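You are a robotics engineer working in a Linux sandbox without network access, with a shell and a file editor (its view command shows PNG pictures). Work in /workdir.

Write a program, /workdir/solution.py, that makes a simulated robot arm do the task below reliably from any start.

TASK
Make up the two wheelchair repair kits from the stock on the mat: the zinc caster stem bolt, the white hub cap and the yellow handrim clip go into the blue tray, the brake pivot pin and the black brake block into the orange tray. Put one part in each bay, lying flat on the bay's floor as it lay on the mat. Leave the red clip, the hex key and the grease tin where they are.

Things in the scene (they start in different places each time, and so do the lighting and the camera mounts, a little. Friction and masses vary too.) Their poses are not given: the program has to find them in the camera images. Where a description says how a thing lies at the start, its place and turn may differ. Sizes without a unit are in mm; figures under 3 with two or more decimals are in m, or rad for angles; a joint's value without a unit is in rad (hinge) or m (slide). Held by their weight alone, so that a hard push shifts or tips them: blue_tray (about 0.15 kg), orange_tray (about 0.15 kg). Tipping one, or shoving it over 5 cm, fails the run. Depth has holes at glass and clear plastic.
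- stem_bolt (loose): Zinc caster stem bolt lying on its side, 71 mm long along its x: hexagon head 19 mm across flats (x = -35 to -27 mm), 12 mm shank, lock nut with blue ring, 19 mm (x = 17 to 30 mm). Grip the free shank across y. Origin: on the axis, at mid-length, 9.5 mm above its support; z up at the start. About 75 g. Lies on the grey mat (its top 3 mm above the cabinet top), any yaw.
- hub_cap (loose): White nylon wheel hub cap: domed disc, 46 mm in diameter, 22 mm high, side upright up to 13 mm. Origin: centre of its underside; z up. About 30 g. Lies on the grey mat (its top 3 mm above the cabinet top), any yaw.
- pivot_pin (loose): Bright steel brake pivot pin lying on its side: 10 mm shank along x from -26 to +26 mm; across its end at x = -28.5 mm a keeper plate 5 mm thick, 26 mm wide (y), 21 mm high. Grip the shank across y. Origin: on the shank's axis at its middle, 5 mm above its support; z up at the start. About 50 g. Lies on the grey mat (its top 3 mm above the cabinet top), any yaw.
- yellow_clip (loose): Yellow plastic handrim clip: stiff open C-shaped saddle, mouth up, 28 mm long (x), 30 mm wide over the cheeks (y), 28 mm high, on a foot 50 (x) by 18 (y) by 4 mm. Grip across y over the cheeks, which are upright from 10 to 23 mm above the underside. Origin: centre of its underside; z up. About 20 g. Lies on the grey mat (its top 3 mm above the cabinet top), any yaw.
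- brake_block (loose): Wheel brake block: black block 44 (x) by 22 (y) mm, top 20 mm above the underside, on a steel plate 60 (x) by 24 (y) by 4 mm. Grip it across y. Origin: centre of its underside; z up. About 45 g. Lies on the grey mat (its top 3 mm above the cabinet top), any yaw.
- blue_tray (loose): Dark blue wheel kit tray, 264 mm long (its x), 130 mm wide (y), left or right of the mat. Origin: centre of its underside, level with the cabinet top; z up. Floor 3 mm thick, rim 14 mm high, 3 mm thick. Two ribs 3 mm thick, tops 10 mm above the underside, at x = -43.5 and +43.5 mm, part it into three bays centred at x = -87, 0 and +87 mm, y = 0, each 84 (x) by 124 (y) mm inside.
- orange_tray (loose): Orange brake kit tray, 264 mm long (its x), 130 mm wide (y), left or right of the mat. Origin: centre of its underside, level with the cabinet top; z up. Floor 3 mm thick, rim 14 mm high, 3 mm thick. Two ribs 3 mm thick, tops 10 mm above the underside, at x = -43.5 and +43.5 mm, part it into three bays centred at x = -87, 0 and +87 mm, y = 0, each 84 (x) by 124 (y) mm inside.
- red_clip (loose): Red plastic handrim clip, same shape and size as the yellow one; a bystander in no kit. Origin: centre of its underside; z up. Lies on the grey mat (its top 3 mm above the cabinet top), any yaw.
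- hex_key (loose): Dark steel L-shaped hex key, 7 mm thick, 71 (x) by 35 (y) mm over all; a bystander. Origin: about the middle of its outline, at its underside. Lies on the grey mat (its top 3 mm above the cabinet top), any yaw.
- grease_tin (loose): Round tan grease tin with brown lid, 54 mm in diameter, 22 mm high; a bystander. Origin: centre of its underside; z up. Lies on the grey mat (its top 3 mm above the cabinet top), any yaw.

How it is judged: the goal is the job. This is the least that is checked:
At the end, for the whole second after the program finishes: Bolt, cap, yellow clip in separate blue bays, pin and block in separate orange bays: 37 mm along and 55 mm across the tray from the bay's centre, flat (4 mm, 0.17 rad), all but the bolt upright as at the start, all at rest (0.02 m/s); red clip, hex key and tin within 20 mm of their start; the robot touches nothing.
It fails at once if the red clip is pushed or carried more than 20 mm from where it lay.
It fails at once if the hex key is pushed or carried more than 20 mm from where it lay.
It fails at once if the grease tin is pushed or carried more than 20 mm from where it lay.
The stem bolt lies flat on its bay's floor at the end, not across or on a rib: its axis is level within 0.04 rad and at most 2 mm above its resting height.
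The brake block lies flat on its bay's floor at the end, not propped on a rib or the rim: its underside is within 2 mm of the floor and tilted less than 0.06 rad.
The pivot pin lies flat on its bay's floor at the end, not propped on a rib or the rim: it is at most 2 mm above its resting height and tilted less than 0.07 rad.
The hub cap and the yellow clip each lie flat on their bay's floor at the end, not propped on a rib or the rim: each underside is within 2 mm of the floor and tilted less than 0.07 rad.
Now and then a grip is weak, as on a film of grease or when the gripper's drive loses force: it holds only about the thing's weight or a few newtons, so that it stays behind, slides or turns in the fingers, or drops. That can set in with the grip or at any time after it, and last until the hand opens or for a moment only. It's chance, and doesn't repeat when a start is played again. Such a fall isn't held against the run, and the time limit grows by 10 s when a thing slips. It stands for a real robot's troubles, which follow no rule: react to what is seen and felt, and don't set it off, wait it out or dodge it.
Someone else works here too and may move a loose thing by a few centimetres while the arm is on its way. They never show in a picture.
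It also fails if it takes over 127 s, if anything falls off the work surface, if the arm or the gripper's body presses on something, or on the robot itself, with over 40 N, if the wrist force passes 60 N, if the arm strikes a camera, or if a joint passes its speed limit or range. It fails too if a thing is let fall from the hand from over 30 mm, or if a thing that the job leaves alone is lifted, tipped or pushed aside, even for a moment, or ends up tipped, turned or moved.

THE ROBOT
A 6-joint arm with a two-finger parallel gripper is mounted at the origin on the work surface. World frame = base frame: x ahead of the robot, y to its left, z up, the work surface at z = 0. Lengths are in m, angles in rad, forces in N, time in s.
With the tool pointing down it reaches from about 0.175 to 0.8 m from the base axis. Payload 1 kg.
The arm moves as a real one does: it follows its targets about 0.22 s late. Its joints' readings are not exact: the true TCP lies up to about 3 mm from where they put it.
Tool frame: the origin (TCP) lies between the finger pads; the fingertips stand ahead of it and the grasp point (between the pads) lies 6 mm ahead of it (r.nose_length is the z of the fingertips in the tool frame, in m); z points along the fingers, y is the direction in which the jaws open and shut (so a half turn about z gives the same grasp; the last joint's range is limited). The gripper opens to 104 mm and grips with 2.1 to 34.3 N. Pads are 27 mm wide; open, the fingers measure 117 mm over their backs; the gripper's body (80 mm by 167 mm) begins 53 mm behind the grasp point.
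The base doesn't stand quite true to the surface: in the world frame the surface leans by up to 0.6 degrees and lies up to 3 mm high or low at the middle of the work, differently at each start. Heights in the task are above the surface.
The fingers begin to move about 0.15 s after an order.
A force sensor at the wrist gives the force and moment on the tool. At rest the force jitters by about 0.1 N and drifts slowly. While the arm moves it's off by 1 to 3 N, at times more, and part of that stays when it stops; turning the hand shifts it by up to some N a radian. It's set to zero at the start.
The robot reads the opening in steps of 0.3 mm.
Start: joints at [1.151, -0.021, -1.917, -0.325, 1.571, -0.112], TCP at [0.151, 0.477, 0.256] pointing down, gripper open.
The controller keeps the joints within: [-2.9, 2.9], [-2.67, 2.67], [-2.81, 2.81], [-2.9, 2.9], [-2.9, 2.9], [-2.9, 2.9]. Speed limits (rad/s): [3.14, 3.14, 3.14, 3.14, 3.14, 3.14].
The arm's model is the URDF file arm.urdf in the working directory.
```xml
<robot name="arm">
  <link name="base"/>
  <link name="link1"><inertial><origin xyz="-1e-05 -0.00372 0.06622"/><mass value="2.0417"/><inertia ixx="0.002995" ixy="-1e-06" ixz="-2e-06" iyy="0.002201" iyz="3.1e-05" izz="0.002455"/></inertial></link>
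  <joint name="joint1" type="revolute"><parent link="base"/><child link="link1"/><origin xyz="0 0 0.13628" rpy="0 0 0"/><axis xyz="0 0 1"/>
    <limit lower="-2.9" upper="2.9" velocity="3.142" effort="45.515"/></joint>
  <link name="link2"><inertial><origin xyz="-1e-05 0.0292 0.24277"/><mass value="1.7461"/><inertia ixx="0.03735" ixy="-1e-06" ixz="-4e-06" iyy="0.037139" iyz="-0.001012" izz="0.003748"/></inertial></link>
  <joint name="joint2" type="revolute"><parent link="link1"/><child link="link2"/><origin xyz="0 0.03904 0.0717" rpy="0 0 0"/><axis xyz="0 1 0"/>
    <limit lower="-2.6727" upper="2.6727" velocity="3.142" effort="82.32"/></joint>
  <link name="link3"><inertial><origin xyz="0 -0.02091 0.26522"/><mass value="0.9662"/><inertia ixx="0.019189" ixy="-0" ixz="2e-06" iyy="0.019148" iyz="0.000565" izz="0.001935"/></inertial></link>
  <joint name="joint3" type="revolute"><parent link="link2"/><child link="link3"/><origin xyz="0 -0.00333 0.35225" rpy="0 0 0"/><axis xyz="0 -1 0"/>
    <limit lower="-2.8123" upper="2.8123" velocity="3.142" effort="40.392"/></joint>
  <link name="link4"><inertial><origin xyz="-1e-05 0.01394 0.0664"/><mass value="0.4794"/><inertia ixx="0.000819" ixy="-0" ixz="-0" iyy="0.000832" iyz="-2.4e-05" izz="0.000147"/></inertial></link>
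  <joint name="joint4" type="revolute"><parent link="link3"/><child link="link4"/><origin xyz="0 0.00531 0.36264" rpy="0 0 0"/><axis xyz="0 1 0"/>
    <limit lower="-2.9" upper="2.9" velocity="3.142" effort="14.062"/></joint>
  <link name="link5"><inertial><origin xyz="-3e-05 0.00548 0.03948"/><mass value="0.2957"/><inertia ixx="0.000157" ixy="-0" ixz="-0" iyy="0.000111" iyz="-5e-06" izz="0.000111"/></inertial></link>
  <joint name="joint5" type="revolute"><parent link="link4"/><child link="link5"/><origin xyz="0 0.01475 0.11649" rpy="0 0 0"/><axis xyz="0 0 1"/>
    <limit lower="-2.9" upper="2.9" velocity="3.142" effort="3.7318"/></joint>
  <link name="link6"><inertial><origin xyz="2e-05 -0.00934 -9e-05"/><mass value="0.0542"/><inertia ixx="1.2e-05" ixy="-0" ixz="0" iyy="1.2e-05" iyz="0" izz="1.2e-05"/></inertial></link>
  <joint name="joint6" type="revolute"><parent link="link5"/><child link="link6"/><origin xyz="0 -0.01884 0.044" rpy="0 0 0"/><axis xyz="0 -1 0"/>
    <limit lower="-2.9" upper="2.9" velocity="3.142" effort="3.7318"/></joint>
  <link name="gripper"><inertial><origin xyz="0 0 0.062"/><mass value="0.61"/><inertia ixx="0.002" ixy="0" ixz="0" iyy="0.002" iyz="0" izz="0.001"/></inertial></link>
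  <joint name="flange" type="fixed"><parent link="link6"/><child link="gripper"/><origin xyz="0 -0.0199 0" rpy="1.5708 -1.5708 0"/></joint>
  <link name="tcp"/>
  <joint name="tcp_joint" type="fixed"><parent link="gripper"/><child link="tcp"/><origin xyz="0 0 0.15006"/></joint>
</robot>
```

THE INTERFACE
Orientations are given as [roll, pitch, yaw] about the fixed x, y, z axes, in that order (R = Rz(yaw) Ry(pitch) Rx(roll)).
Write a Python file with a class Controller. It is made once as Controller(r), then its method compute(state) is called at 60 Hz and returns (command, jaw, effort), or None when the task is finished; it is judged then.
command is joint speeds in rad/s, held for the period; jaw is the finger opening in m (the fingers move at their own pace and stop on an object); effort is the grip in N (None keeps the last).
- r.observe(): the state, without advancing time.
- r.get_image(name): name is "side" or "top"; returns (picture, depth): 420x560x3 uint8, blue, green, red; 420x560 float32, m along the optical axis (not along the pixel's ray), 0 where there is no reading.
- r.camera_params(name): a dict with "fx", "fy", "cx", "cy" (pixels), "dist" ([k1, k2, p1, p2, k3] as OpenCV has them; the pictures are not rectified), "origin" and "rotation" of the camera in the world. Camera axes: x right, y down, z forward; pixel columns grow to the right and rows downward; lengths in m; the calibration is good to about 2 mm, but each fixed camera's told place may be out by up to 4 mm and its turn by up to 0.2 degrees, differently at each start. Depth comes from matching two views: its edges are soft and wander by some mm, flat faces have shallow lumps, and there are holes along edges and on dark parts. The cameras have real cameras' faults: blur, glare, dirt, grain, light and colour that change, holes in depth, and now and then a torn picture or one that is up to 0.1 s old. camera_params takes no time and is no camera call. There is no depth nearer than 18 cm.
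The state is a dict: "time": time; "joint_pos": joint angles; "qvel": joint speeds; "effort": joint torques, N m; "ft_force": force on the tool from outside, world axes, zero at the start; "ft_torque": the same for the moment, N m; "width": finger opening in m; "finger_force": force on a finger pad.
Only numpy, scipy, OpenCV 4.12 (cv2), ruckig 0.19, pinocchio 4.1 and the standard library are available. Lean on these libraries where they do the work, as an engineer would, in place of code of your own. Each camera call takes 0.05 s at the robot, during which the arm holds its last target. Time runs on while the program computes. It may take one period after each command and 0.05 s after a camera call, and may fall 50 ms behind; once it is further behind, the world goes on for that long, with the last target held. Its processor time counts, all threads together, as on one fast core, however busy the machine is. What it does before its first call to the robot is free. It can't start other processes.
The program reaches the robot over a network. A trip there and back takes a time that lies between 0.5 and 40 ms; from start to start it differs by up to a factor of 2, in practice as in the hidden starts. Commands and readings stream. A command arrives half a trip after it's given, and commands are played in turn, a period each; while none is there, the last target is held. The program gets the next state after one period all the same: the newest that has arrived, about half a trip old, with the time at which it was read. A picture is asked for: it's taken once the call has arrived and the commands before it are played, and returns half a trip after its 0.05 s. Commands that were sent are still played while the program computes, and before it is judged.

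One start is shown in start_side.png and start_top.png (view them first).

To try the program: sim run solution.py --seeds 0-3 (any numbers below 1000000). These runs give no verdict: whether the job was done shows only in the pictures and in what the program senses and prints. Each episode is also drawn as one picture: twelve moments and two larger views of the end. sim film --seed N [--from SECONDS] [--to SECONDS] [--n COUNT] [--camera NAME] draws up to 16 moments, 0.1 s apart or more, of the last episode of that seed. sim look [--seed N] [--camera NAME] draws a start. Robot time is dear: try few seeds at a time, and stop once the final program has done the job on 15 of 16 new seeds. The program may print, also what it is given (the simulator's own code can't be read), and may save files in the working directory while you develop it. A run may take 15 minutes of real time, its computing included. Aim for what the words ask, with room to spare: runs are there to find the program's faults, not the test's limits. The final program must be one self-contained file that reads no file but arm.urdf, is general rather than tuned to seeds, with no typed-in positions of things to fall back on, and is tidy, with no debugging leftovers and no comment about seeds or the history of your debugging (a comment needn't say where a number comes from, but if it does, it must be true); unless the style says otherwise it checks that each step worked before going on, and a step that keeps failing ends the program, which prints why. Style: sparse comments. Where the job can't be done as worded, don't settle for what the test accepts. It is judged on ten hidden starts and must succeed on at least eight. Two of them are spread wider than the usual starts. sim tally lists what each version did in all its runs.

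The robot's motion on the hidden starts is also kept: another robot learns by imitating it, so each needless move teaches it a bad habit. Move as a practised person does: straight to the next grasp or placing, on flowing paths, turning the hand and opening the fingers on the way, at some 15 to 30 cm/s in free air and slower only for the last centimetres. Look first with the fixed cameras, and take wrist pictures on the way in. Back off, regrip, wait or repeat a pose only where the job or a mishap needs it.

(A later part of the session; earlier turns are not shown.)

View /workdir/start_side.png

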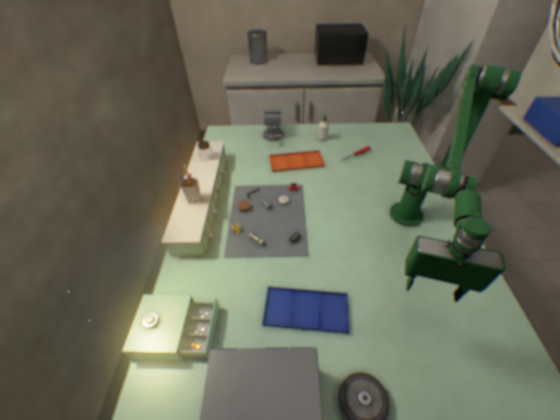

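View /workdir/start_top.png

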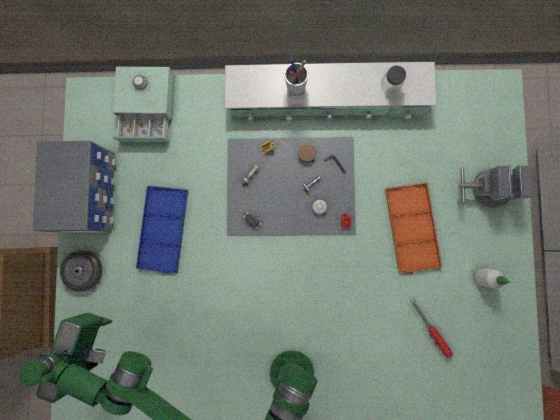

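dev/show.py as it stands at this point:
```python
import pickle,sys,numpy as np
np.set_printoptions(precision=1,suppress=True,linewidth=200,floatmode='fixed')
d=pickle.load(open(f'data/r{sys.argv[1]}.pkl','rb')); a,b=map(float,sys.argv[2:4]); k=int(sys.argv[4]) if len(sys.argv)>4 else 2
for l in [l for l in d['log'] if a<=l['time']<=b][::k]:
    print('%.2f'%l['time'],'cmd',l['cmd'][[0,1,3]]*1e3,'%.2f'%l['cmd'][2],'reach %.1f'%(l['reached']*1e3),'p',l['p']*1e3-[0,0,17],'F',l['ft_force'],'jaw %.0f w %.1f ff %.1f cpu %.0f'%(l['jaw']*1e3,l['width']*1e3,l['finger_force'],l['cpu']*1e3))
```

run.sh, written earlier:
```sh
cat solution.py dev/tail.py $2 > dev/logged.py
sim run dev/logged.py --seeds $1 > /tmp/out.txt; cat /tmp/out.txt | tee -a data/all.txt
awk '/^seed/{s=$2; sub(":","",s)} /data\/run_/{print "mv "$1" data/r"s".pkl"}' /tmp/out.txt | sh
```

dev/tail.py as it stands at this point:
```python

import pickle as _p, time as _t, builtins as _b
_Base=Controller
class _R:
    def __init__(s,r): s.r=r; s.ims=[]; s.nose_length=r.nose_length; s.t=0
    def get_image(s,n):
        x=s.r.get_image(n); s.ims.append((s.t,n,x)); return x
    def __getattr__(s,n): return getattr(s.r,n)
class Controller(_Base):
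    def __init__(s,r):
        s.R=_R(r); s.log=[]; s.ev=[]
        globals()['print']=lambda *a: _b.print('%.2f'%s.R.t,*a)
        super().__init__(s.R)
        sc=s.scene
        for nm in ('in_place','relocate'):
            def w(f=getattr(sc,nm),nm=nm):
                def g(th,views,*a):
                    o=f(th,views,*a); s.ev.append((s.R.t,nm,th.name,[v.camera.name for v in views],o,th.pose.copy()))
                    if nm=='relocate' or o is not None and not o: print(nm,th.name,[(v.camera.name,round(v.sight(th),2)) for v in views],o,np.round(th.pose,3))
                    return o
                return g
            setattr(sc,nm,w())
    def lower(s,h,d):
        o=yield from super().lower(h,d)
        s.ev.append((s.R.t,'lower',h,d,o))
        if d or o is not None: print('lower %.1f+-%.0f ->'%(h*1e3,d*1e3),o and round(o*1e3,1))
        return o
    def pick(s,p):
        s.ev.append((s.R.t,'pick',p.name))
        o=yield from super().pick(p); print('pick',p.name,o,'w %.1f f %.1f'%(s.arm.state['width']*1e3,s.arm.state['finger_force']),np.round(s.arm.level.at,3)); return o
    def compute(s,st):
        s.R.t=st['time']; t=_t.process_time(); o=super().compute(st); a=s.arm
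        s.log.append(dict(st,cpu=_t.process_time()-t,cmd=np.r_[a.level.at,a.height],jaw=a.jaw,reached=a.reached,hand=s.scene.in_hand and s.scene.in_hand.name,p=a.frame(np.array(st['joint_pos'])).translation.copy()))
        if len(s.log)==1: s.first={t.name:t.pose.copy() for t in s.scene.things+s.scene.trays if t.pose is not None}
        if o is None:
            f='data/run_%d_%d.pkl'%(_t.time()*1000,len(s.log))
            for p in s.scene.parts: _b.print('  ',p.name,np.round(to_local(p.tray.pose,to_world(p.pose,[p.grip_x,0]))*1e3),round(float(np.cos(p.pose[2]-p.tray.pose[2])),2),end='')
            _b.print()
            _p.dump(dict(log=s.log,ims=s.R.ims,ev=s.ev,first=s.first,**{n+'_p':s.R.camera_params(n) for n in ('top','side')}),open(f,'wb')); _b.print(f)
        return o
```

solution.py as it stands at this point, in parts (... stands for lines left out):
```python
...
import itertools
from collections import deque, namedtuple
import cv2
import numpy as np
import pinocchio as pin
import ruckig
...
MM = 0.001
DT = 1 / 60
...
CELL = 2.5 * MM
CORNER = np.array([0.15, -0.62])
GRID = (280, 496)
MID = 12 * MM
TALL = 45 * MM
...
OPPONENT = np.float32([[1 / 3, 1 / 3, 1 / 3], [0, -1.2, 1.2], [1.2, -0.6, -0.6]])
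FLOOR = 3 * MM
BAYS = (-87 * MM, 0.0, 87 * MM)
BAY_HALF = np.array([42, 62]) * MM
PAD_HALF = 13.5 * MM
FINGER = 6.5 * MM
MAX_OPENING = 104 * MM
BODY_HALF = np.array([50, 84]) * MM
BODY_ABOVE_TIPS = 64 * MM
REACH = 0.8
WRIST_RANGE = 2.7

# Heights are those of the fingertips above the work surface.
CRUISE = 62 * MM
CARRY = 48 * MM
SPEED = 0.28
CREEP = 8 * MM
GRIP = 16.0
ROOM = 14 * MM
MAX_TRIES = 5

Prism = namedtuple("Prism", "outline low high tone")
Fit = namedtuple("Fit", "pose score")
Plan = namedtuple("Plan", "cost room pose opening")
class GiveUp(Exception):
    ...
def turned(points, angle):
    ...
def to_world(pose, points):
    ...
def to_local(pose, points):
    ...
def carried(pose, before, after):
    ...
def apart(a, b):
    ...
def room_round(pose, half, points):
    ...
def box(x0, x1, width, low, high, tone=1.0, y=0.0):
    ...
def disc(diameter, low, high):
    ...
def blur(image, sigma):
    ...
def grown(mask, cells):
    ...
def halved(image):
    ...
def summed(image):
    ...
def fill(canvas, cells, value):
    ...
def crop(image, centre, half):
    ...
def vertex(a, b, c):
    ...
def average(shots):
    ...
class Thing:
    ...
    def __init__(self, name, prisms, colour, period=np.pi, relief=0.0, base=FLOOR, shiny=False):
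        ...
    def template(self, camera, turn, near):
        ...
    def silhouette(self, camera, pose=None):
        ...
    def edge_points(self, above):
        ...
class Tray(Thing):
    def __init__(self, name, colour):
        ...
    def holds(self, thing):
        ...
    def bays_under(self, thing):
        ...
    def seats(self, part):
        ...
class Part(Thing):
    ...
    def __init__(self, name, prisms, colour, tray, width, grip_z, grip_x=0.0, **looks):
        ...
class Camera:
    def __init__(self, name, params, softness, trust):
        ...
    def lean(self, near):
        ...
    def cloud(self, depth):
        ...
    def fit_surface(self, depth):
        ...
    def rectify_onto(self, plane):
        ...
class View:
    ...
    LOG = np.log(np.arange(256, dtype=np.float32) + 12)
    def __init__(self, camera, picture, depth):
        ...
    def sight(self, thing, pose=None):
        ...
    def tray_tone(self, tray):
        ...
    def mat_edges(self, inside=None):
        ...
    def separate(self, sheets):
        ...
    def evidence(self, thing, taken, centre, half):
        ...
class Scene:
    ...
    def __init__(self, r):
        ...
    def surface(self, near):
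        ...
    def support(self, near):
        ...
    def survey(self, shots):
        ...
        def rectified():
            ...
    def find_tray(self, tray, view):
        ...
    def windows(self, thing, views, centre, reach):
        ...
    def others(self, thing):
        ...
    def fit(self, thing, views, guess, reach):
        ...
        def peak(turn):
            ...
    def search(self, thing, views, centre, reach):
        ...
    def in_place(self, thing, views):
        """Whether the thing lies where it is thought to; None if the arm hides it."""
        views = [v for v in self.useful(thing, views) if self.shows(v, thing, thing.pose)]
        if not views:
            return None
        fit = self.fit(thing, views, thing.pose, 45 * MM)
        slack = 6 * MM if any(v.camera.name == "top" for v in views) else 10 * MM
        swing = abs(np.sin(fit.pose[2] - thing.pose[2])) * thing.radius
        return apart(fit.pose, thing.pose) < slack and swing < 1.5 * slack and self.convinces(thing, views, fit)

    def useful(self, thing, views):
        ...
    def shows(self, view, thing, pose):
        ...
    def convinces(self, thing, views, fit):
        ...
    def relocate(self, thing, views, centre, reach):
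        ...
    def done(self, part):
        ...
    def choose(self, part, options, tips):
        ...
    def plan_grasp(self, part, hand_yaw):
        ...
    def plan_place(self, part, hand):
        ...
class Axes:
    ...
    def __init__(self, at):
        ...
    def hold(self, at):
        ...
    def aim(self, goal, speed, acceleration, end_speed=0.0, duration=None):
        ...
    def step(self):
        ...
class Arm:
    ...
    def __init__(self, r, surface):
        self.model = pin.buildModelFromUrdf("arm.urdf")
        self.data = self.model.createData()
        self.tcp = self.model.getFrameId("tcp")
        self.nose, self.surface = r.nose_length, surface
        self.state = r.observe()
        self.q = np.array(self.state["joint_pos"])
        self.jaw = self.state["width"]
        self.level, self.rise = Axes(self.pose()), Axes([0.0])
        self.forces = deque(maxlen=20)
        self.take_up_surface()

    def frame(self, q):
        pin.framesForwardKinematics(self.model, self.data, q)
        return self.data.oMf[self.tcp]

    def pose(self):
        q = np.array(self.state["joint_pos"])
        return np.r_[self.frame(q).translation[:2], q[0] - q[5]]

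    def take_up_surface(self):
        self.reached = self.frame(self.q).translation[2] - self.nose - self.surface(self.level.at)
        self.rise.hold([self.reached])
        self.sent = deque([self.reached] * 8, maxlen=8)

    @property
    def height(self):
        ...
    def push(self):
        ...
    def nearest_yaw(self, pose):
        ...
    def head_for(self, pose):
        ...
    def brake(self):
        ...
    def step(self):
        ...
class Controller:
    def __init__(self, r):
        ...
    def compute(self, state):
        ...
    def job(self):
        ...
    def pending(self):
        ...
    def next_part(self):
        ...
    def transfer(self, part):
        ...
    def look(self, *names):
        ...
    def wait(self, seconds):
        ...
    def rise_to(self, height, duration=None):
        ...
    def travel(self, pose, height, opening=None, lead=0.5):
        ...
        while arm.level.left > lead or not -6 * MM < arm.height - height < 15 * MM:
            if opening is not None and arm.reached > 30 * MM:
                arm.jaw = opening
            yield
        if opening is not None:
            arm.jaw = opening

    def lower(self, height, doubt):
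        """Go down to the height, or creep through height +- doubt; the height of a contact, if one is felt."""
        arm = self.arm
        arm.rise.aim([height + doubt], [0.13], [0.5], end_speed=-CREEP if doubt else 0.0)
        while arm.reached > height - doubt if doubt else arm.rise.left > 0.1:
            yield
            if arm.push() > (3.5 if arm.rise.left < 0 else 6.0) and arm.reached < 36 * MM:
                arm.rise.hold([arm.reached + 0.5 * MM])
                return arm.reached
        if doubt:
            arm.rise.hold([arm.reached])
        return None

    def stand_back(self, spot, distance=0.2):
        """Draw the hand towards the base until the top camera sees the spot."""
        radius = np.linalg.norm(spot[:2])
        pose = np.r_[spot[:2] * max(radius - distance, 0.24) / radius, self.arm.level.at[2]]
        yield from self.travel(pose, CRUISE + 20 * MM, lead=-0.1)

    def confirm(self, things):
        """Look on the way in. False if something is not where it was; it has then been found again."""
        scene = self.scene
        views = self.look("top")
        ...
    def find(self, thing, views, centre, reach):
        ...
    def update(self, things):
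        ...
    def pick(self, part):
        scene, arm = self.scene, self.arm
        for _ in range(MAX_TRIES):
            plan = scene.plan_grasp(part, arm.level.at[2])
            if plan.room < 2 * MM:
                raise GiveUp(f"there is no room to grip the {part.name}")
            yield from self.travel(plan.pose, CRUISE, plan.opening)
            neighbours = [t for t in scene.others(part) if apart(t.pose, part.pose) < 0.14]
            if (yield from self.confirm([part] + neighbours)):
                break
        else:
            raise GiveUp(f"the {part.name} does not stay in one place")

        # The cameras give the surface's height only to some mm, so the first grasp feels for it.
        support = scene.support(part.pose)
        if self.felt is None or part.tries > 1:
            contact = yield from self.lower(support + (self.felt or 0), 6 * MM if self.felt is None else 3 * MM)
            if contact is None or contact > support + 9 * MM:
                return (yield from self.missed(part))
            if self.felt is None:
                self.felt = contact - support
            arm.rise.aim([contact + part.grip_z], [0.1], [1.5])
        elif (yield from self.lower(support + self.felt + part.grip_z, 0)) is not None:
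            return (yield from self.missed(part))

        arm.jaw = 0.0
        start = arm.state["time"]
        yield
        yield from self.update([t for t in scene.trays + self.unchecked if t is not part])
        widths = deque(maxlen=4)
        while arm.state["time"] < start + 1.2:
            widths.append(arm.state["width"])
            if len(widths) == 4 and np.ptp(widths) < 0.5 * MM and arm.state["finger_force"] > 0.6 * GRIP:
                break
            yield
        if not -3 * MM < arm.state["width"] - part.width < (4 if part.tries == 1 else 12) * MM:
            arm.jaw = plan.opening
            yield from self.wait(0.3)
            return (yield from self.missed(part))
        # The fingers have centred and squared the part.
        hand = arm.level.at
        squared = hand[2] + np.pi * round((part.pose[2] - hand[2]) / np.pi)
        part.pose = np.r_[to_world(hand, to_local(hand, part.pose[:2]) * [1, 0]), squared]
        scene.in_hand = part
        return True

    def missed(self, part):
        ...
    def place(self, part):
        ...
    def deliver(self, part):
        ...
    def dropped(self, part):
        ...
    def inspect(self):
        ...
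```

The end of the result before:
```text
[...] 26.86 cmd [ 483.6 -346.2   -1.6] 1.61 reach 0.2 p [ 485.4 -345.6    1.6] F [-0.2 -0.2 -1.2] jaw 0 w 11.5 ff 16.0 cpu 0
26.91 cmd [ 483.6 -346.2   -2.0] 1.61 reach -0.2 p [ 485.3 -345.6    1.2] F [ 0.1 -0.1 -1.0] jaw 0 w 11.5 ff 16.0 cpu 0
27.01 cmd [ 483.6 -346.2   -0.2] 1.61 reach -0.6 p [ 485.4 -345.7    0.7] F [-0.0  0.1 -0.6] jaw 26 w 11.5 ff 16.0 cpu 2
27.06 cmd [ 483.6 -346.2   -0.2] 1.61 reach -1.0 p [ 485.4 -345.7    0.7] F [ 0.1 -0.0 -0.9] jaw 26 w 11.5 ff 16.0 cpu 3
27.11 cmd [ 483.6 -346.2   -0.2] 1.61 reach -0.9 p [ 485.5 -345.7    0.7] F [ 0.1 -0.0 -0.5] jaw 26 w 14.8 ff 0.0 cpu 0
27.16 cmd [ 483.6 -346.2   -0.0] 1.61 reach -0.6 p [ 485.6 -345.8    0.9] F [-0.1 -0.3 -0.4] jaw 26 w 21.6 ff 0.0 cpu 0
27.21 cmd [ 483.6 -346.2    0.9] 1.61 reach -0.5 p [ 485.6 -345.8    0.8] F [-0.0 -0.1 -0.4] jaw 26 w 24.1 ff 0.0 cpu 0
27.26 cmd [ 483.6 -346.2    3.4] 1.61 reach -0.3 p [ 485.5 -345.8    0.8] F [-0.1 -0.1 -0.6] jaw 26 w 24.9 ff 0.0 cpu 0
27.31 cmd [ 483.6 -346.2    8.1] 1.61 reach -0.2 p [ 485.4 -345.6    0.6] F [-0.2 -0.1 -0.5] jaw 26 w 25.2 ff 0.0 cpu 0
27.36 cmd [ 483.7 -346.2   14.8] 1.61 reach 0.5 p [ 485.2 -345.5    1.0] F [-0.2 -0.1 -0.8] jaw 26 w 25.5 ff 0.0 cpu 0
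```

```bash
cd /workdir; cat > dev/ed.py <<'E'
class Ed:
    def __init__(s,f='solution.py'): s.f=f; s.s=open(f).read()
    def __call__(s,a,b):
        assert s.s.count(a)==1,(s.s.count(a),a); s.s=s.s.replace(a,b)
    def between(s,a,b,new):
        i=s.s.index(a); j=s.s.index(b,i) if b else len(s.s); s.s=s.s[:i]+new+s.s[j:]
    def save(s): open(s.f,'w').write(s.s)
E
python3 - <<'E'
import sys; sys.path.insert(0,'dev')
from ed import Ed
rep=Ed()
rep("return apart(fit.pose, thing.pose) < slack and swing < 1.5 * slack and self.convinces(thing, views, fit)",
    "return bool(apart(fit.pose, thing.pose) < slack and swing < 1.5 * slack and self.convinces(thing, views, fit))")
rep("deque(maxlen=20)","deque(maxlen=30)")
rep('''    def take_up_surface(self):
''','''    def read_height(self):
        x, y, z = self.frame(np.array(self.state["joint_pos"])).translation
        return z - self.nose - self.surface(np.array([x, y]))

    def take_up_surface(self):
''')
rep.between("    def lower(self","    def stand_back",'''    def lower(self, height, doubt):
        """Go down to the height, or creep through height +- doubt; the height of a contact, if one is felt."""
        arm = self.arm
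        arm.rise.aim([height + doubt], [0.13], [0.5], end_speed=-CREEP if doubt else 0.0)
        while arm.reached > height - doubt if doubt else arm.rise.left > 0.1:
            yield
            if self.scene.in_hand:
                touch = arm.push() > (2.5 if arm.rise.left < 0 else 5.0)
            else:
                touch = arm.push() > 6.0 or arm.state["finger_force"] > 0.8
            if touch and arm.reached < 36 * MM:
                arm.rise.hold([arm.reached + EASE])
                return arm.reached
        if doubt:
            arm.rise.hold([arm.reached])
        return None

''')
rep("CREEP = 8 * MM\n","CREEP = 10 * MM\nEASE = 1.5 * MM\n")
rep('''            arm.rise.aim([contact + part.grip_z], [0.1], [1.5])
''','''            yield from self.ease_off(part.grip_z)
''')
rep('''    def stand_back(self''','''    def ease_off(self, gap):
        """Lift the fingertips off what they touch; friction in the joints holds so small a move back."""
        arm = self.arm
        start = arm.read_height()
        arm.rise.hold([arm.reached + gap + EASE])
        for _ in range(round(0.4 / DT)):
            if arm.read_height() > start + 0.25 * gap:
                break
            yield

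    def stand_back(self''')
rep.save()
t=Ed('dev/tail.py')
t("s.ims.append((s.t,n,x))","s.ims.append((s.t,n,x))")
t("_p.dump(dict(log=s.log,ims=s.R.ims,","_p.dump(dict(log=s.log,ims=[(t,n,cv2.imencode('.png',a)[1],cv2.imencode('.png',np.uint16(np.minimum(b,3)*4000))[1]) for t,n,(a,b) in s.R.ims[:90]],")
t("if nm=='relocate' or o is not None and not o: print(","if (nm=='relocate' and (not o or th not in s.unchecked)) or o is False and th not in s.unchecked: print(")
t("                    o=f(th,views,*a); s.ev","                    p0=th.pose.copy(); o=f(th,views,*a)\n                    if th in s.unchecked and nm=='in_place' and o is not None: s.offs.append((th.name,np.round((sc.fit(th,views,p0,.02).pose-p0)[:2]*1e3).tolist()))\n                    s.ev")
t("s.log=[];","s.log=[]; s.offs=[];")
t("            _b.print()\n","            _b.print(); _b.print('offs',s.offs)\n")
t.save()
E
cat > dev/ups.py <<'E'
import re,pickle,sys,numpy as np
seed=None
for line in open('/tmp/out.txt'):
    m=re.match(r'seed (\d+):',line)
    if m: seed=m[1]
    for n,mm,t in re.findall(r"(\w+) was moved (\d+) mm at ([\d.]+) s",line):
        d=pickle.load(open(f'data/r{seed}.pkl','rb')); l=min(d['log'],key=lambda l:abs(l['time']-float(t)))
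        k=[k for k in d['first'] if k.replace(' ','_')==n][0]; p=d['first'][k]
        print('UPSET',seed,n,mm,t,'xy dist %.3f z %.3f'%(np.linalg.norm(l['p'][:2]-p[:2]),l['p'][2]),'3d %.3f'%np.linalg.norm(l['p']-[*p[:2],.01]),'target',[e[2] for e in d['ev'] if e[1]=='pick' and e[0]<=float(t)][-1:])
E
echo 'python3 dev/ups.py | tee -a data/ups.txt' >> dev/run.sh
sh dev/run.sh 4-7
```

```text
seed 4: ran (34.6 s, 0.75 s of it while the program computed)
  peaks (forces smoothed over 0.04 s; joint_speed as a share of its limit): {'wrist_N': 6.33, 'joint_speed': 0.52}
  printed:
    4.41 lower 3.0+-6 -> 5.6
    5.08 pick pivot pin True w 9.6 f 16.0 [0.646 0.09  0.264]
    8.12 lower 7.1+-3 -> 7.2
    11.03 pick brake block True w 21.9 f 16.0 [0.508 0.054 0.278]
    13.68 lower 12.1+-3 -> 14.3
    16.35 pick stem bolt True w 11.5 f 16.0 [ 0.676 -0.086  0.155]
    19.30 lower 9.1+-3 -> 10.1
    22.51 pick hub cap True w 44.9 f 16.0 [ 0.508 -0.157  1.401]
    25.69 lower 9.6+-3 -> 10.2
    28.29 pick yellow clip True w 29.9 f 16.0 [0.672 0.162 2.738]
    31.14 lower 11.6+-3 -> 12.6
    32.88 Both kits are made up.
       pivot pin [-87.   0.] 0.0   brake block [-0. -0.] -0.0   stem bolt [-87.   0.] 0.0   hub cap [-1. -3.] -0.99   yellow clip [87.  0.] -0.0
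    offs [('pivot pin', [-0.0, -3.0]), ('brake block', [1.0, -3.0]), ('stem bolt', [1.0, 1.0]), ('hub cap', [2.0, 4.0]), ('yellow clip', [1.0, 0.0])]
    data/run_1799222691305_1862.pkl
seed 5: ran (43.32 s, 0.97 s of it while the program computed)
  peaks (forces smoothed over 0.04 s; joint_speed as a share of its limit): {'wrist_N': 7.45, 'joint_speed': 0.53}
  printed:
    4.73 lower 3.0+-6 -> 2.3
    5.35 pick pivot pin True w 9.6 f 16.0 [5.570e-01 1.000e-03 1.441e+00]
    5.65 The pivot pin slipped from the fingers.
    8.02 lower 2.3+-3 -> 2.3
    8.63 pick pivot pin True w 9.6 f 16.0 [5.570e-01 1.000e-03 1.441e+00]
    8.93 The pivot pin slipped from the fingers.
    11.31 lower 2.3+-3 -> 2.3
    11.93 pick pivot pin True w 9.6 f 16.0 [5.570e-01 1.000e-03 1.441e+00]
    15.09 lower 3.8+-3 -> 3.3
    17.76 pick brake block True w 21.9 f 16.0 [0.583 0.132 1.004]
    20.50 lower 8.8+-3 -> 9.2
    23.68 pick stem bolt True w 11.5 f 16.0 [0.652 0.048 0.78 ]
    27.10 lower 5.8+-3 -> 6.8
    29.98 pick hub cap True w 44.9 f 16.0 [ 0.656 -0.156  1.481]
    32.88 lower 6.3+-3 -> 7.9
    35.71 pick yellow clip True w 29.9 f 16.0 [ 0.481 -0.119 -1.358]
    38.42 lower 8.3+-3 -> 9.1
    40.16 in_place stem bolt [('top', 0.12), ('side', 1.0)] False [ 0.458 -0.452  4.623]
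    40.16 relocate stem bolt [('top', 0.12), ('side', 1.0)] False [ 0.458 -0.452  4.623]
    41.27 relocate stem bolt [('top', 1.0), ('side', 1.0)] True [ 0.46  -0.448  1.505]
    41.27 Both kits are made up.
       pivot pin [-87.   0.] 0.0   brake block [-0.  0.] 0.0   stem bolt [-2.  5.] 0.02   hub cap [87. -0.] -0.97   yellow clip [-87. -12.] -0.0
    offs [('pivot pin', [3.0, 2.0]), ('brake block', [3.0, -2.0]), ('stem bolt', [2.0, -3.0]), ('hub cap', [1.0, 2.0]), ('yellow clip', [3.0, 0.0])]
    data/run_1799222723230_2335.pkl
seed 6: ran (32.87 s, 0.82 s of it while the program computed)
  peaks (forces smoothed over 0.04 s; joint_speed as a share of its limit): {'wrist_N': 6.05, 'joint_speed': 0.54}
  printed:
    4.94 lower 3.0+-6 -> 3.6
    5.66 pick pivot pin True w 9.6 f 15.9 [ 0.685 -0.035  2.118]
    8.34 lower 5.1+-3 -> 5.3
    10.52 pick brake block True w 21.9 f 16.0 [ 0.561 -0.16   0.626]
    12.63 lower 10.1+-3 -> 11.4
    15.33 pick stem bolt True w 11.5 f 16.0 [ 0.578 -0.034  1.013]
    18.27 lower 7.1+-3 -> 9.0
    21.04 pick hub cap True w 44.9 f 16.0 [0.489 0.068 1.525]
    23.61 lower 7.6+-3 -> 10.0
    26.44 pick yellow clip True w 29.9 f 16.0 [0.588 0.095 0.897]
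    29.28 lower 9.6+-3 -> 12.2
    31.02 Both kits are made up.
       pivot pin [-87.   0.] 0.0   brake block [-0.  0.] 0.0   stem bolt [-87.  -0.] 0.0   hub cap [-0. -0.] -0.97   yellow clip [87.  0.] -0.0
    offs [('pivot pin', [3.0, 0.0]), ('brake block', [3.0, -4.0]), ('stem bolt', [-0.0, 2.0]), ('hub cap', [1.0, 3.0]), ('yellow clip', [1.0, 1.0])]
    data/run_1799222690054_1757.pkl
seed 7: ran (37.33 s, 0.72 s of it while the program computed)
  peaks (forces smoothed over 0.04 s; joint_speed as a share of its limit): {'wrist_N': 7.51, 'joint_speed': 0.35}
  printed:
    5.08 lower 3.0+-6 -> 1.3
    5.72 pick pivot pin True w 9.6 f 15.9 [ 0.613 -0.07   0.274]
    9.08 lower 2.8+-3 -> 3.0
    12.54 pick brake block True w 21.9 f 16.0 [ 0.483 -0.091  0.304]
    15.82 lower 7.8+-3 -> 9.1
    18.39 pick stem bolt True w 11.5 f 16.0 [0.474 0.151 1.384]
    21.69 lower 4.8+-3 -> 5.7
    25.30 pick hub cap True w 44.9 f 16.0 [0.685 0.15  1.463]
    28.73 lower 5.3+-3 -> 5.9
    31.13 pick yellow clip True w 29.9 f 16.0 [ 0.599 -0.148 -0.355]
    33.68 lower 7.3+-3 -> 9.0
    35.42 Both kits are made up.
       pivot pin [-0.  0.] -0.0   brake block [-87.  -0.] 0.0   stem bolt [-8.  6.] -0.01   hub cap [-87.   0.] -0.97   yellow clip [80. -5.] -0.02
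    offs [('pivot pin', [1.0, -2.0]), ('brake block', [2.0, -0.0]), ('stem bolt', [8.0, -4.0]), ('hub cap', [4.0, 0.0]), ('yellow clip', [8.0, 4.0])]
    data/run_1799222697145_2021.pkl
seed 4 drawn, picture: /workdir/pics/film_27_4.png
seed 5 drawn, picture: /workdir/pics/film_27_5.png
seed 6 drawn, picture: /workdir/pics/film_27_6.png
seed 7 drawn, picture: /workdir/pics/film_27_7.png
4 run
```

```bash
cd /workdir; python3 dev/show.py 5 4.6 5.9 2; echo; python3 dev/show.py 5 8.0 9.1 3; echo; python3 dev/show.py 5 11.3 12.4 3
```

View /workdir/pics/film_27_5.png

```text
4.60 cmd [557.5   1.0   1.2] 1.44 reach 3.5 p [558.4  -0.1   4.2] F [ 0.2 -0.3  0.3] jaw 40 w 40.0 ff 0.0 cpu 0
4.63 cmd [557.5   1.0   0.8] 1.44 reach 3.1 p [558.4  -0.2   3.9] F [ 0.5 -0.3  0.1] jaw 40 w 40.0 ff 0.0 cpu 0
4.67 cmd [557.5   1.0   0.5] 1.44 reach 2.8 p [558.4  -0.3   3.6] F [ 0.4 -0.1  0.1] jaw 40 w 40.0 ff 0.0 cpu 0
4.70 cmd [557.5   1.0   0.2] 1.44 reach 2.4 p [558.4  -0.4   3.2] F [ 0.1 -0.4  0.3] jaw 40 w 40.0 ff 0.0 cpu 0
4.73 cmd [557.5   1.0   5.3] 1.44 reach 2.1 p [558.5  -0.4   3.0] F [-1.6  0.2  3.2] jaw 40 w 40.0 ff 1.5 cpu 0
4.77 cmd [557.5   1.0   5.3] 1.44 reach 1.8 p [558.5  -0.4   2.9] F [-4.3 -0.1  6.2] jaw 40 w 40.0 ff 3.0 cpu 0
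4.80 cmd [557.5   1.0   5.3] 1.44 reach 1.4 p [558.6  -0.4   2.9] F [-4.6  0.1  6.5] jaw 40 w 40.0 ff 3.2 cpu 0
4.83 cmd [557.5   1.0   5.3] 1.44 reach 1.1 p [558.5  -0.4   2.9] F [-4.3  0.0  6.4] jaw 40 w 40.0 ff 3.2 cpu 0
4.87 cmd [557.5   1.0   5.3] 1.44 reach 2.1 p [558.5  -0.4   3.0] F [-2.3 -0.1  3.4] jaw 40 w 40.0 ff 1.7 cpu 0
4.90 cmd [557.5   1.0   5.3] 1.44 reach 2.9 p [558.4  -0.4   3.1] F [-0.1  0.0  0.9] jaw 40 w 40.0 ff 0.4 cpu 0
4.93 cmd [557.5   1.0   5.3] 1.44 reach 3.5 p [558.3  -0.4   3.1] F [-0.1 -0.1  0.0] jaw 40 w 40.0 ff 0.0 cpu 0
4.97 cmd [557.5   1.0   5.3] 1.44 reach 3.9 p [558.1  -0.5   3.2] F [-0.2 -0.0 -0.1] jaw 40 w 40.0 ff 0.0 cpu 0
5.00 cmd [557.5   1.0   5.3] 1.44 reach 4.2 p [558.1  -0.5   3.5] F [-0.1 -0.1  0.0] jaw 0 w 40.0 ff 0.0 cpu 0
5.08 cmd [557.5   1.0   5.3] 1.44 reach 4.5 p [558.2  -0.6   4.3] F [0.2 0.3 0.1] jaw 0 w 40.0 ff 0.0 cpu 7
5.12 cmd [557.5   1.0   5.3] 1.44 reach 4.7 p [558.2  -0.6   4.6] F [0.2 0.2 0.2] jaw 0 w 40.0 ff 0.0 cpu 0
5.15 cmd [557.5   1.0   5.3] 1.44 reach 4.8 p [558.2  -0.6   4.9] F [0.3 0.2 0.4] jaw 0 w 40.0 ff 0.0 cpu 0
5.18 cmd [557.5   1.0   5.3] 1.44 reach 4.9 p [558.3  -0.6   5.1] F [ 0.2 -0.2  0.4] jaw 0 w 36.7 ff 0.0 cpu 0
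5.22 cmd [557.5   1.0   5.3] 1.44 reach 5.0 p [558.3  -0.6   5.3] F [ 0.2 -0.2  0.4] jaw 0 w 30.4 ff 0.0 cpu 0
5.25 cmd [557.5   1.0   5.3] 1.44 reach 5.1 p [558.3  -0.6   5.4] F [ 0.1 -0.0  0.3] jaw 0 w 22.2 ff 0.0 cpu 0
5.28 cmd [557.5   1.0   5.3] 1.44 reach 5.1 p [558.4  -0.6   5.6] F [ 0.2 -0.2  0.2] jaw 0 w 13.4 ff 0.0 cpu 0
5.32 cmd [557.5   1.0   5.3] 1.44 reach 5.2 p [558.4  -0.6   5.6] F [ 0.1  0.1 -0.4] jaw 0 w 9.6 ff 16.0 cpu 0
5.35 cmd [557.5   1.0   5.3] 1.44 reach 5.2 p [558.3  -0.6   5.6] F [ 0.3 -0.0 -0.6] jaw 0 w 9.6 ff 16.0 cpu 0
5.38 cmd [557.5   1.0   5.4] 1.44 reach 5.2 p [558.3  -0.6   5.7] F [ 0.3  0.0 -0.7] jaw 0 w 9.6 ff 16.0 cpu 0
5.42 cmd [557.5   1.0   5.9] 1.44 reach 5.2 p [558.3  -0.6   5.7] F [ 0.4 -0.1 -0.6] jaw 0 w 9.6 ff 16.0 cpu 0
5.45 cmd [557.5   1.0   6.9] 1.44 reach 5.2 p [558.4  -0.6   5.8] F [ 0.4 -0.2 -0.9] jaw 0 w 9.6 ff 16.0 cpu 0
5.48 cmd [557.5   1.0   8.8] 1.44 reach 5.3 p [558.3  -0.6   5.8] F [ 0.2 -0.5 -0.8] jaw 0 w 9.6 ff 16.0 cpu 0
5.52 cmd [557.5   1.0  11.7] 1.44 reach 5.3 p [558.6  -0.6   6.2] F [-0.0 -0.2  0.8] jaw 0 w 9.3 ff 12.6 cpu 0
5.55 cmd [557.5   1.0  15.4] 1.44 reach 5.5 p [558.9  -0.7   7.0] F [-0.2 -0.3  2.7] jaw 0 w 9.3 ff 12.0 cpu 0
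5.58 cmd [557.5   1.0  19.7] 1.44 reach 6.0 p [559.6  -0.7   8.6] F [-1.3  0.1  7.7] jaw 0 w 7.9 ff 12.3 cpu 1
5.62 cmd [557.6   1.2  24.4] 1.44 reach 6.8 p [560.6  -0.8  10.8] F [ 1.3 -0.5  2.4] jaw 0 w 4.1 ff 0.9 cpu 0
5.65 cmd [557.8   1.8  29.2] 1.44 reach 8.2 p [559.9  -0.8  11.5] F [-1.8 -0.4  2.0] jaw 0 w 1.9 ff 1.5 cpu 0
5.68 cmd [558.0   2.6  34.2] 1.44 reach 10.2 p [559.4  -0.7  12.7] F [ 0.0 -0.6 -0.4] jaw 0 w 1.1 ff 0.0 cpu 0
5.72 cmd [558.2   3.7  39.6] 1.44 reach 12.8 p [559.0  -0.7  14.6] F [ 0.2  0.1 -0.2] jaw 0 w 0.5 ff 0.0 cpu 0
5.75 cmd [558.4   4.8  45.4] 1.44 reach 15.9 p [558.8  -0.7  17.4] F [ 0.4  0.4 -0.1] jaw 0 w 0.5 ff 0.0 cpu 0
5.78 cmd [558.6   5.7  51.4] 1.44 reach 19.5 p [558.5  -0.6  20.4] F [ 0.3 -0.3  0.5] jaw 0 w 0.5 ff 0.0 cpu 0
5.82 cmd [558.8   6.4  57.4] 1.43 reach 23.4 p [558.2  -0.4  23.9] F [-0.2 -0.7  1.0] jaw 0 w 0.5 ff 0.0 cpu 0
5.85 cmd [559.0   6.6  63.1] 1.43 reach 27.7 p [558.0  -0.1  27.9] F [ 0.6 -0.8  1.0] jaw 0 w 0.5 ff 0.0 cpu 0
5.88 cmd [559.2   6.6  68.3] 1.43 reach 32.4 p [558.1   0.3  32.4] F [-0.3 -0.6  0.3] jaw 0 w 0.5 ff 0.0 cpu 0

8.00 cmd [557.5   1.0  -0.1] 1.44 reach 2.3 p [558.5  -0.6   3.2] F [ 0.2 -0.1 -0.3] jaw 40 w 40.0 ff 0.0 cpu 0
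8.05 cmd [557.5   1.0   5.3] 1.44 reach 1.8 p [558.6  -0.5   3.0] F [-2.5  0.5  4.7] jaw 40 w 40.0 ff 2.4 cpu 0
8.10 cmd [557.5   1.0   5.3] 1.44 reach 1.3 p [558.6  -0.5   2.9] F [-3.6  0.5  5.8] jaw 40 w 40.0 ff 2.8 cpu 0
8.15 cmd [557.5   1.0   5.3] 1.44 reach 2.1 p [558.6  -0.5   3.0] F [-1.3  0.1  2.8] jaw 40 w 40.0 ff 1.3 cpu 0
8.20 cmd [557.5   1.0   5.3] 1.44 reach 3.2 p [558.4  -0.6   3.1] F [ 0.1 -0.2  0.2] jaw 40 w 40.0 ff 0.1 cpu 0
8.25 cmd [557.5   1.0   5.3] 1.44 reach 3.9 p [558.1  -0.5   3.2] F [-0.0  0.1 -0.0] jaw 40 w 40.0 ff 0.0 cpu 0
8.30 cmd [557.5   1.0   5.3] 1.44 reach 4.4 p [558.0  -0.5   3.7] F [ 0.1 -0.1  0.1] jaw 0 w 40.0 ff 0.0 cpu 17
8.40 cmd [557.5   1.0   5.3] 1.44 reach 4.7 p [558.1  -0.5   4.6] F [ 0.3 -0.2 -0.3] jaw 0 w 40.0 ff 0.0 cpu 0
8.45 cmd [557.5   1.0   5.3] 1.44 reach 4.9 p [558.1  -0.5   4.9] F [ 0.3 -0.1 -0.0] jaw 0 w 38.9 ff 0.0 cpu 0
8.50 cmd [557.5   1.0   5.3] 1.44 reach 5.1 p [558.2  -0.6   5.2] F [ 0.2 -0.0  0.0] jaw 0 w 30.4 ff 0.0 cpu 0
8.55 cmd [557.5   1.0   5.3] 1.44 reach 5.2 p [558.2  -0.6   5.5] F [ 0.3  0.0 -0.0] jaw 0 w 17.8 ff 0.0 cpu 0
8.60 cmd [557.5   1.0   5.3] 1.44 reach 5.2 p [558.2  -0.6   5.6] F [-0.2  0.2  0.4] jaw 0 w 9.6 ff 16.0 cpu 0
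8.65 cmd [557.5   1.0   5.4] 1.44 reach 5.3 p [558.2  -0.5   5.6] F [ 0.3  0.0 -0.4] jaw 0 w 9.6 ff 16.0 cpu 0
8.70 cmd [557.5   1.0   5.9] 1.44 reach 5.3 p [558.2  -0.6   5.6] F [ 0.4 -0.0 -0.6] jaw 0 w 9.6 ff 16.0 cpu 0
8.75 cmd [557.5   1.0   7.8] 1.44 reach 5.3 p [558.2  -0.5   5.7] F [ 0.4 -0.2 -0.6] jaw 0 w 9.6 ff 16.0 cpu 0
8.80 cmd [557.5   1.0  11.7] 1.44 reach 5.4 p [558.2  -0.5   5.9] F [ 0.3  0.0 -0.6] jaw 0 w 9.6 ff 16.0 cpu 0
8.85 cmd [557.5   1.0  17.5] 1.44 reach 5.8 p [558.7  -0.6   7.2] F [-1.0 -0.3  5.0] jaw 0 w 9.0 ff 16.1 cpu 0
8.90 cmd [557.6   1.2  24.4] 1.44 reach 6.9 p [560.3  -0.7  10.7] F [ 1.7 -0.2  3.7] jaw 0 w 4.4 ff 1.1 cpu 0
8.95 cmd [557.9   2.2  31.7] 1.44 reach 9.2 p [559.2  -0.7  11.9] F [0.2 0.2 0.6] jaw 0 w 1.6 ff 0.0 cpu 0
9.00 cmd [558.2   3.7  39.6] 1.44 reach 12.9 p [558.2  -0.5  14.2] F [-0.4 -0.3 -0.5] jaw 0 w 0.5 ff 0.0 cpu 0
9.05 cmd [558.5   5.3  48.4] 1.44 reach 17.7 p [557.9  -0.5  18.3] F [-0.0 -0.2  0.2] jaw 0 w 0.5 ff 0.0 cpu 0
9.10 cmd [558.8   6.4  57.4] 1.43 reach 23.4 p [557.4  -0.3  23.3] F [-1.3 -0.5 -0.1] jaw 0 w 0.5 ff 0.0 cpu 0

11.31 cmd [557.5   1.0   5.3] 1.44 reach 2.2 p [558.5  -0.6   3.0] F [-0.3  0.0  1.2] jaw 40 w 40.0 ff 0.9 cpu 0
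11.36 cmd [557.5   1.0   5.3] 1.44 reach 1.6 p [558.7  -0.5   3.0] F [-3.7  0.4  5.7] jaw 40 w 40.0 ff 3.1 cpu 0
11.41 cmd [557.5   1.0   5.3] 1.44 reach 1.1 p [558.6  -0.5   3.0] F [-3.4  0.5  5.5] jaw 40 w 40.0 ff 2.8 cpu 0
11.46 cmd [557.5   1.0   5.3] 1.44 reach 2.5 p [558.6  -0.5   3.1] F [-0.1  0.1  1.3] jaw 40 w 40.0 ff 0.7 cpu 0
11.51 cmd [557.5   1.0   5.3] 1.44 reach 3.5 p [558.2  -0.6   3.1] F [ 0.0 -0.2 -0.2] jaw 40 w 40.0 ff 0.1 cpu 0
11.56 cmd [557.5   1.0   5.3] 1.44 reach 4.1 p [558.0  -0.5   3.3] F [ 0.1 -0.1 -0.2] jaw 40 w 40.0 ff 0.0 cpu 0
11.66 cmd [557.5   1.0   5.3] 1.44 reach 4.5 p [558.0  -0.5   4.3] F [-0.0 -0.1  0.2] jaw 0 w 40.0 ff 0.0 cpu 11
11.71 cmd [557.5   1.0   5.3] 1.44 reach 4.8 p [558.1  -0.5   4.7] F [-0.0 -0.2  0.1] jaw 0 w 40.0 ff 0.0 cpu 0
11.76 cmd [557.5   1.0   5.3] 1.44 reach 5.0 p [558.2  -0.5   5.1] F [-0.3 -0.3 -0.1] jaw 0 w 36.7 ff 0.0 cpu 0
11.81 cmd [557.5   1.0   5.3] 1.44 reach 5.1 p [558.2  -0.5   5.3] F [-0.4 -0.4 -0.2] jaw 0 w 26.3 ff 0.0 cpu 0
11.86 cmd [557.5   1.0   5.3] 1.44 reach 5.2 p [558.3  -0.5   5.5] F [-0.4 -0.4 -0.0] jaw 0 w 13.4 ff 0.0 cpu 0
11.91 cmd [557.5   1.0   5.3] 1.44 reach 5.2 p [558.2  -0.5   5.6] F [-0.2 -0.5 -0.4] jaw 0 w 9.6 ff 16.0 cpu 0
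11.96 cmd [557.5   1.0   5.5] 1.44 reach 5.3 p [558.2  -0.5   5.6] F [-0.1 -0.1 -0.7] jaw 0 w 9.6 ff 16.0 cpu 0
12.01 cmd [557.5   1.0   6.4] 1.44 reach 5.3 p [558.2  -0.5   5.7] F [-0.1 -0.1 -0.7] jaw 0 w 9.6 ff 16.0 cpu 0
12.06 cmd [557.5   1.0   8.9] 1.44 reach 5.3 p [558.1  -0.5   5.7] F [-0.1 -0.1 -0.7] jaw 0 w 9.6 ff 16.0 cpu 0
12.11 cmd [557.5   1.0  13.5] 1.44 reach 5.4 p [558.1  -0.5   6.0] F [ 0.3 -0.2 -0.6] jaw 0 w 9.6 ff 16.0 cpu 0
12.16 cmd [557.5   1.0  19.7] 1.44 reach 6.0 p [558.0  -0.5   6.7] F [-0.1 -0.4 -0.6] jaw 0 w 9.6 ff 16.0 cpu 0
12.21 cmd [557.7   1.5  26.8] 1.44 reach 7.5 p [557.9  -0.5   8.3] F [ 0.4 -0.2 -0.4] jaw 0 w 9.6 ff 16.0 cpu 0
12.26 cmd [558.0   2.8  34.0] 1.44 reach 10.3 p [557.9  -0.5  11.1] F [ 0.3  0.1 -0.6] jaw 0 w 9.6 ff 16.0 cpu 0
12.31 cmd [558.4   5.6  40.4] 1.44 reach 14.4 p [557.7  -0.5  14.9] F [-0.3  0.5 -0.9] jaw 0 w 9.6 ff 16.0 cpu 0
12.36 cmd [558.7  10.1  45.3] 1.44 reach 19.5 p [557.4  -0.4  19.6] F [ 0.2 -0.0 -0.8] jaw 0 w 9.6 ff 16.0 cpu 0
```

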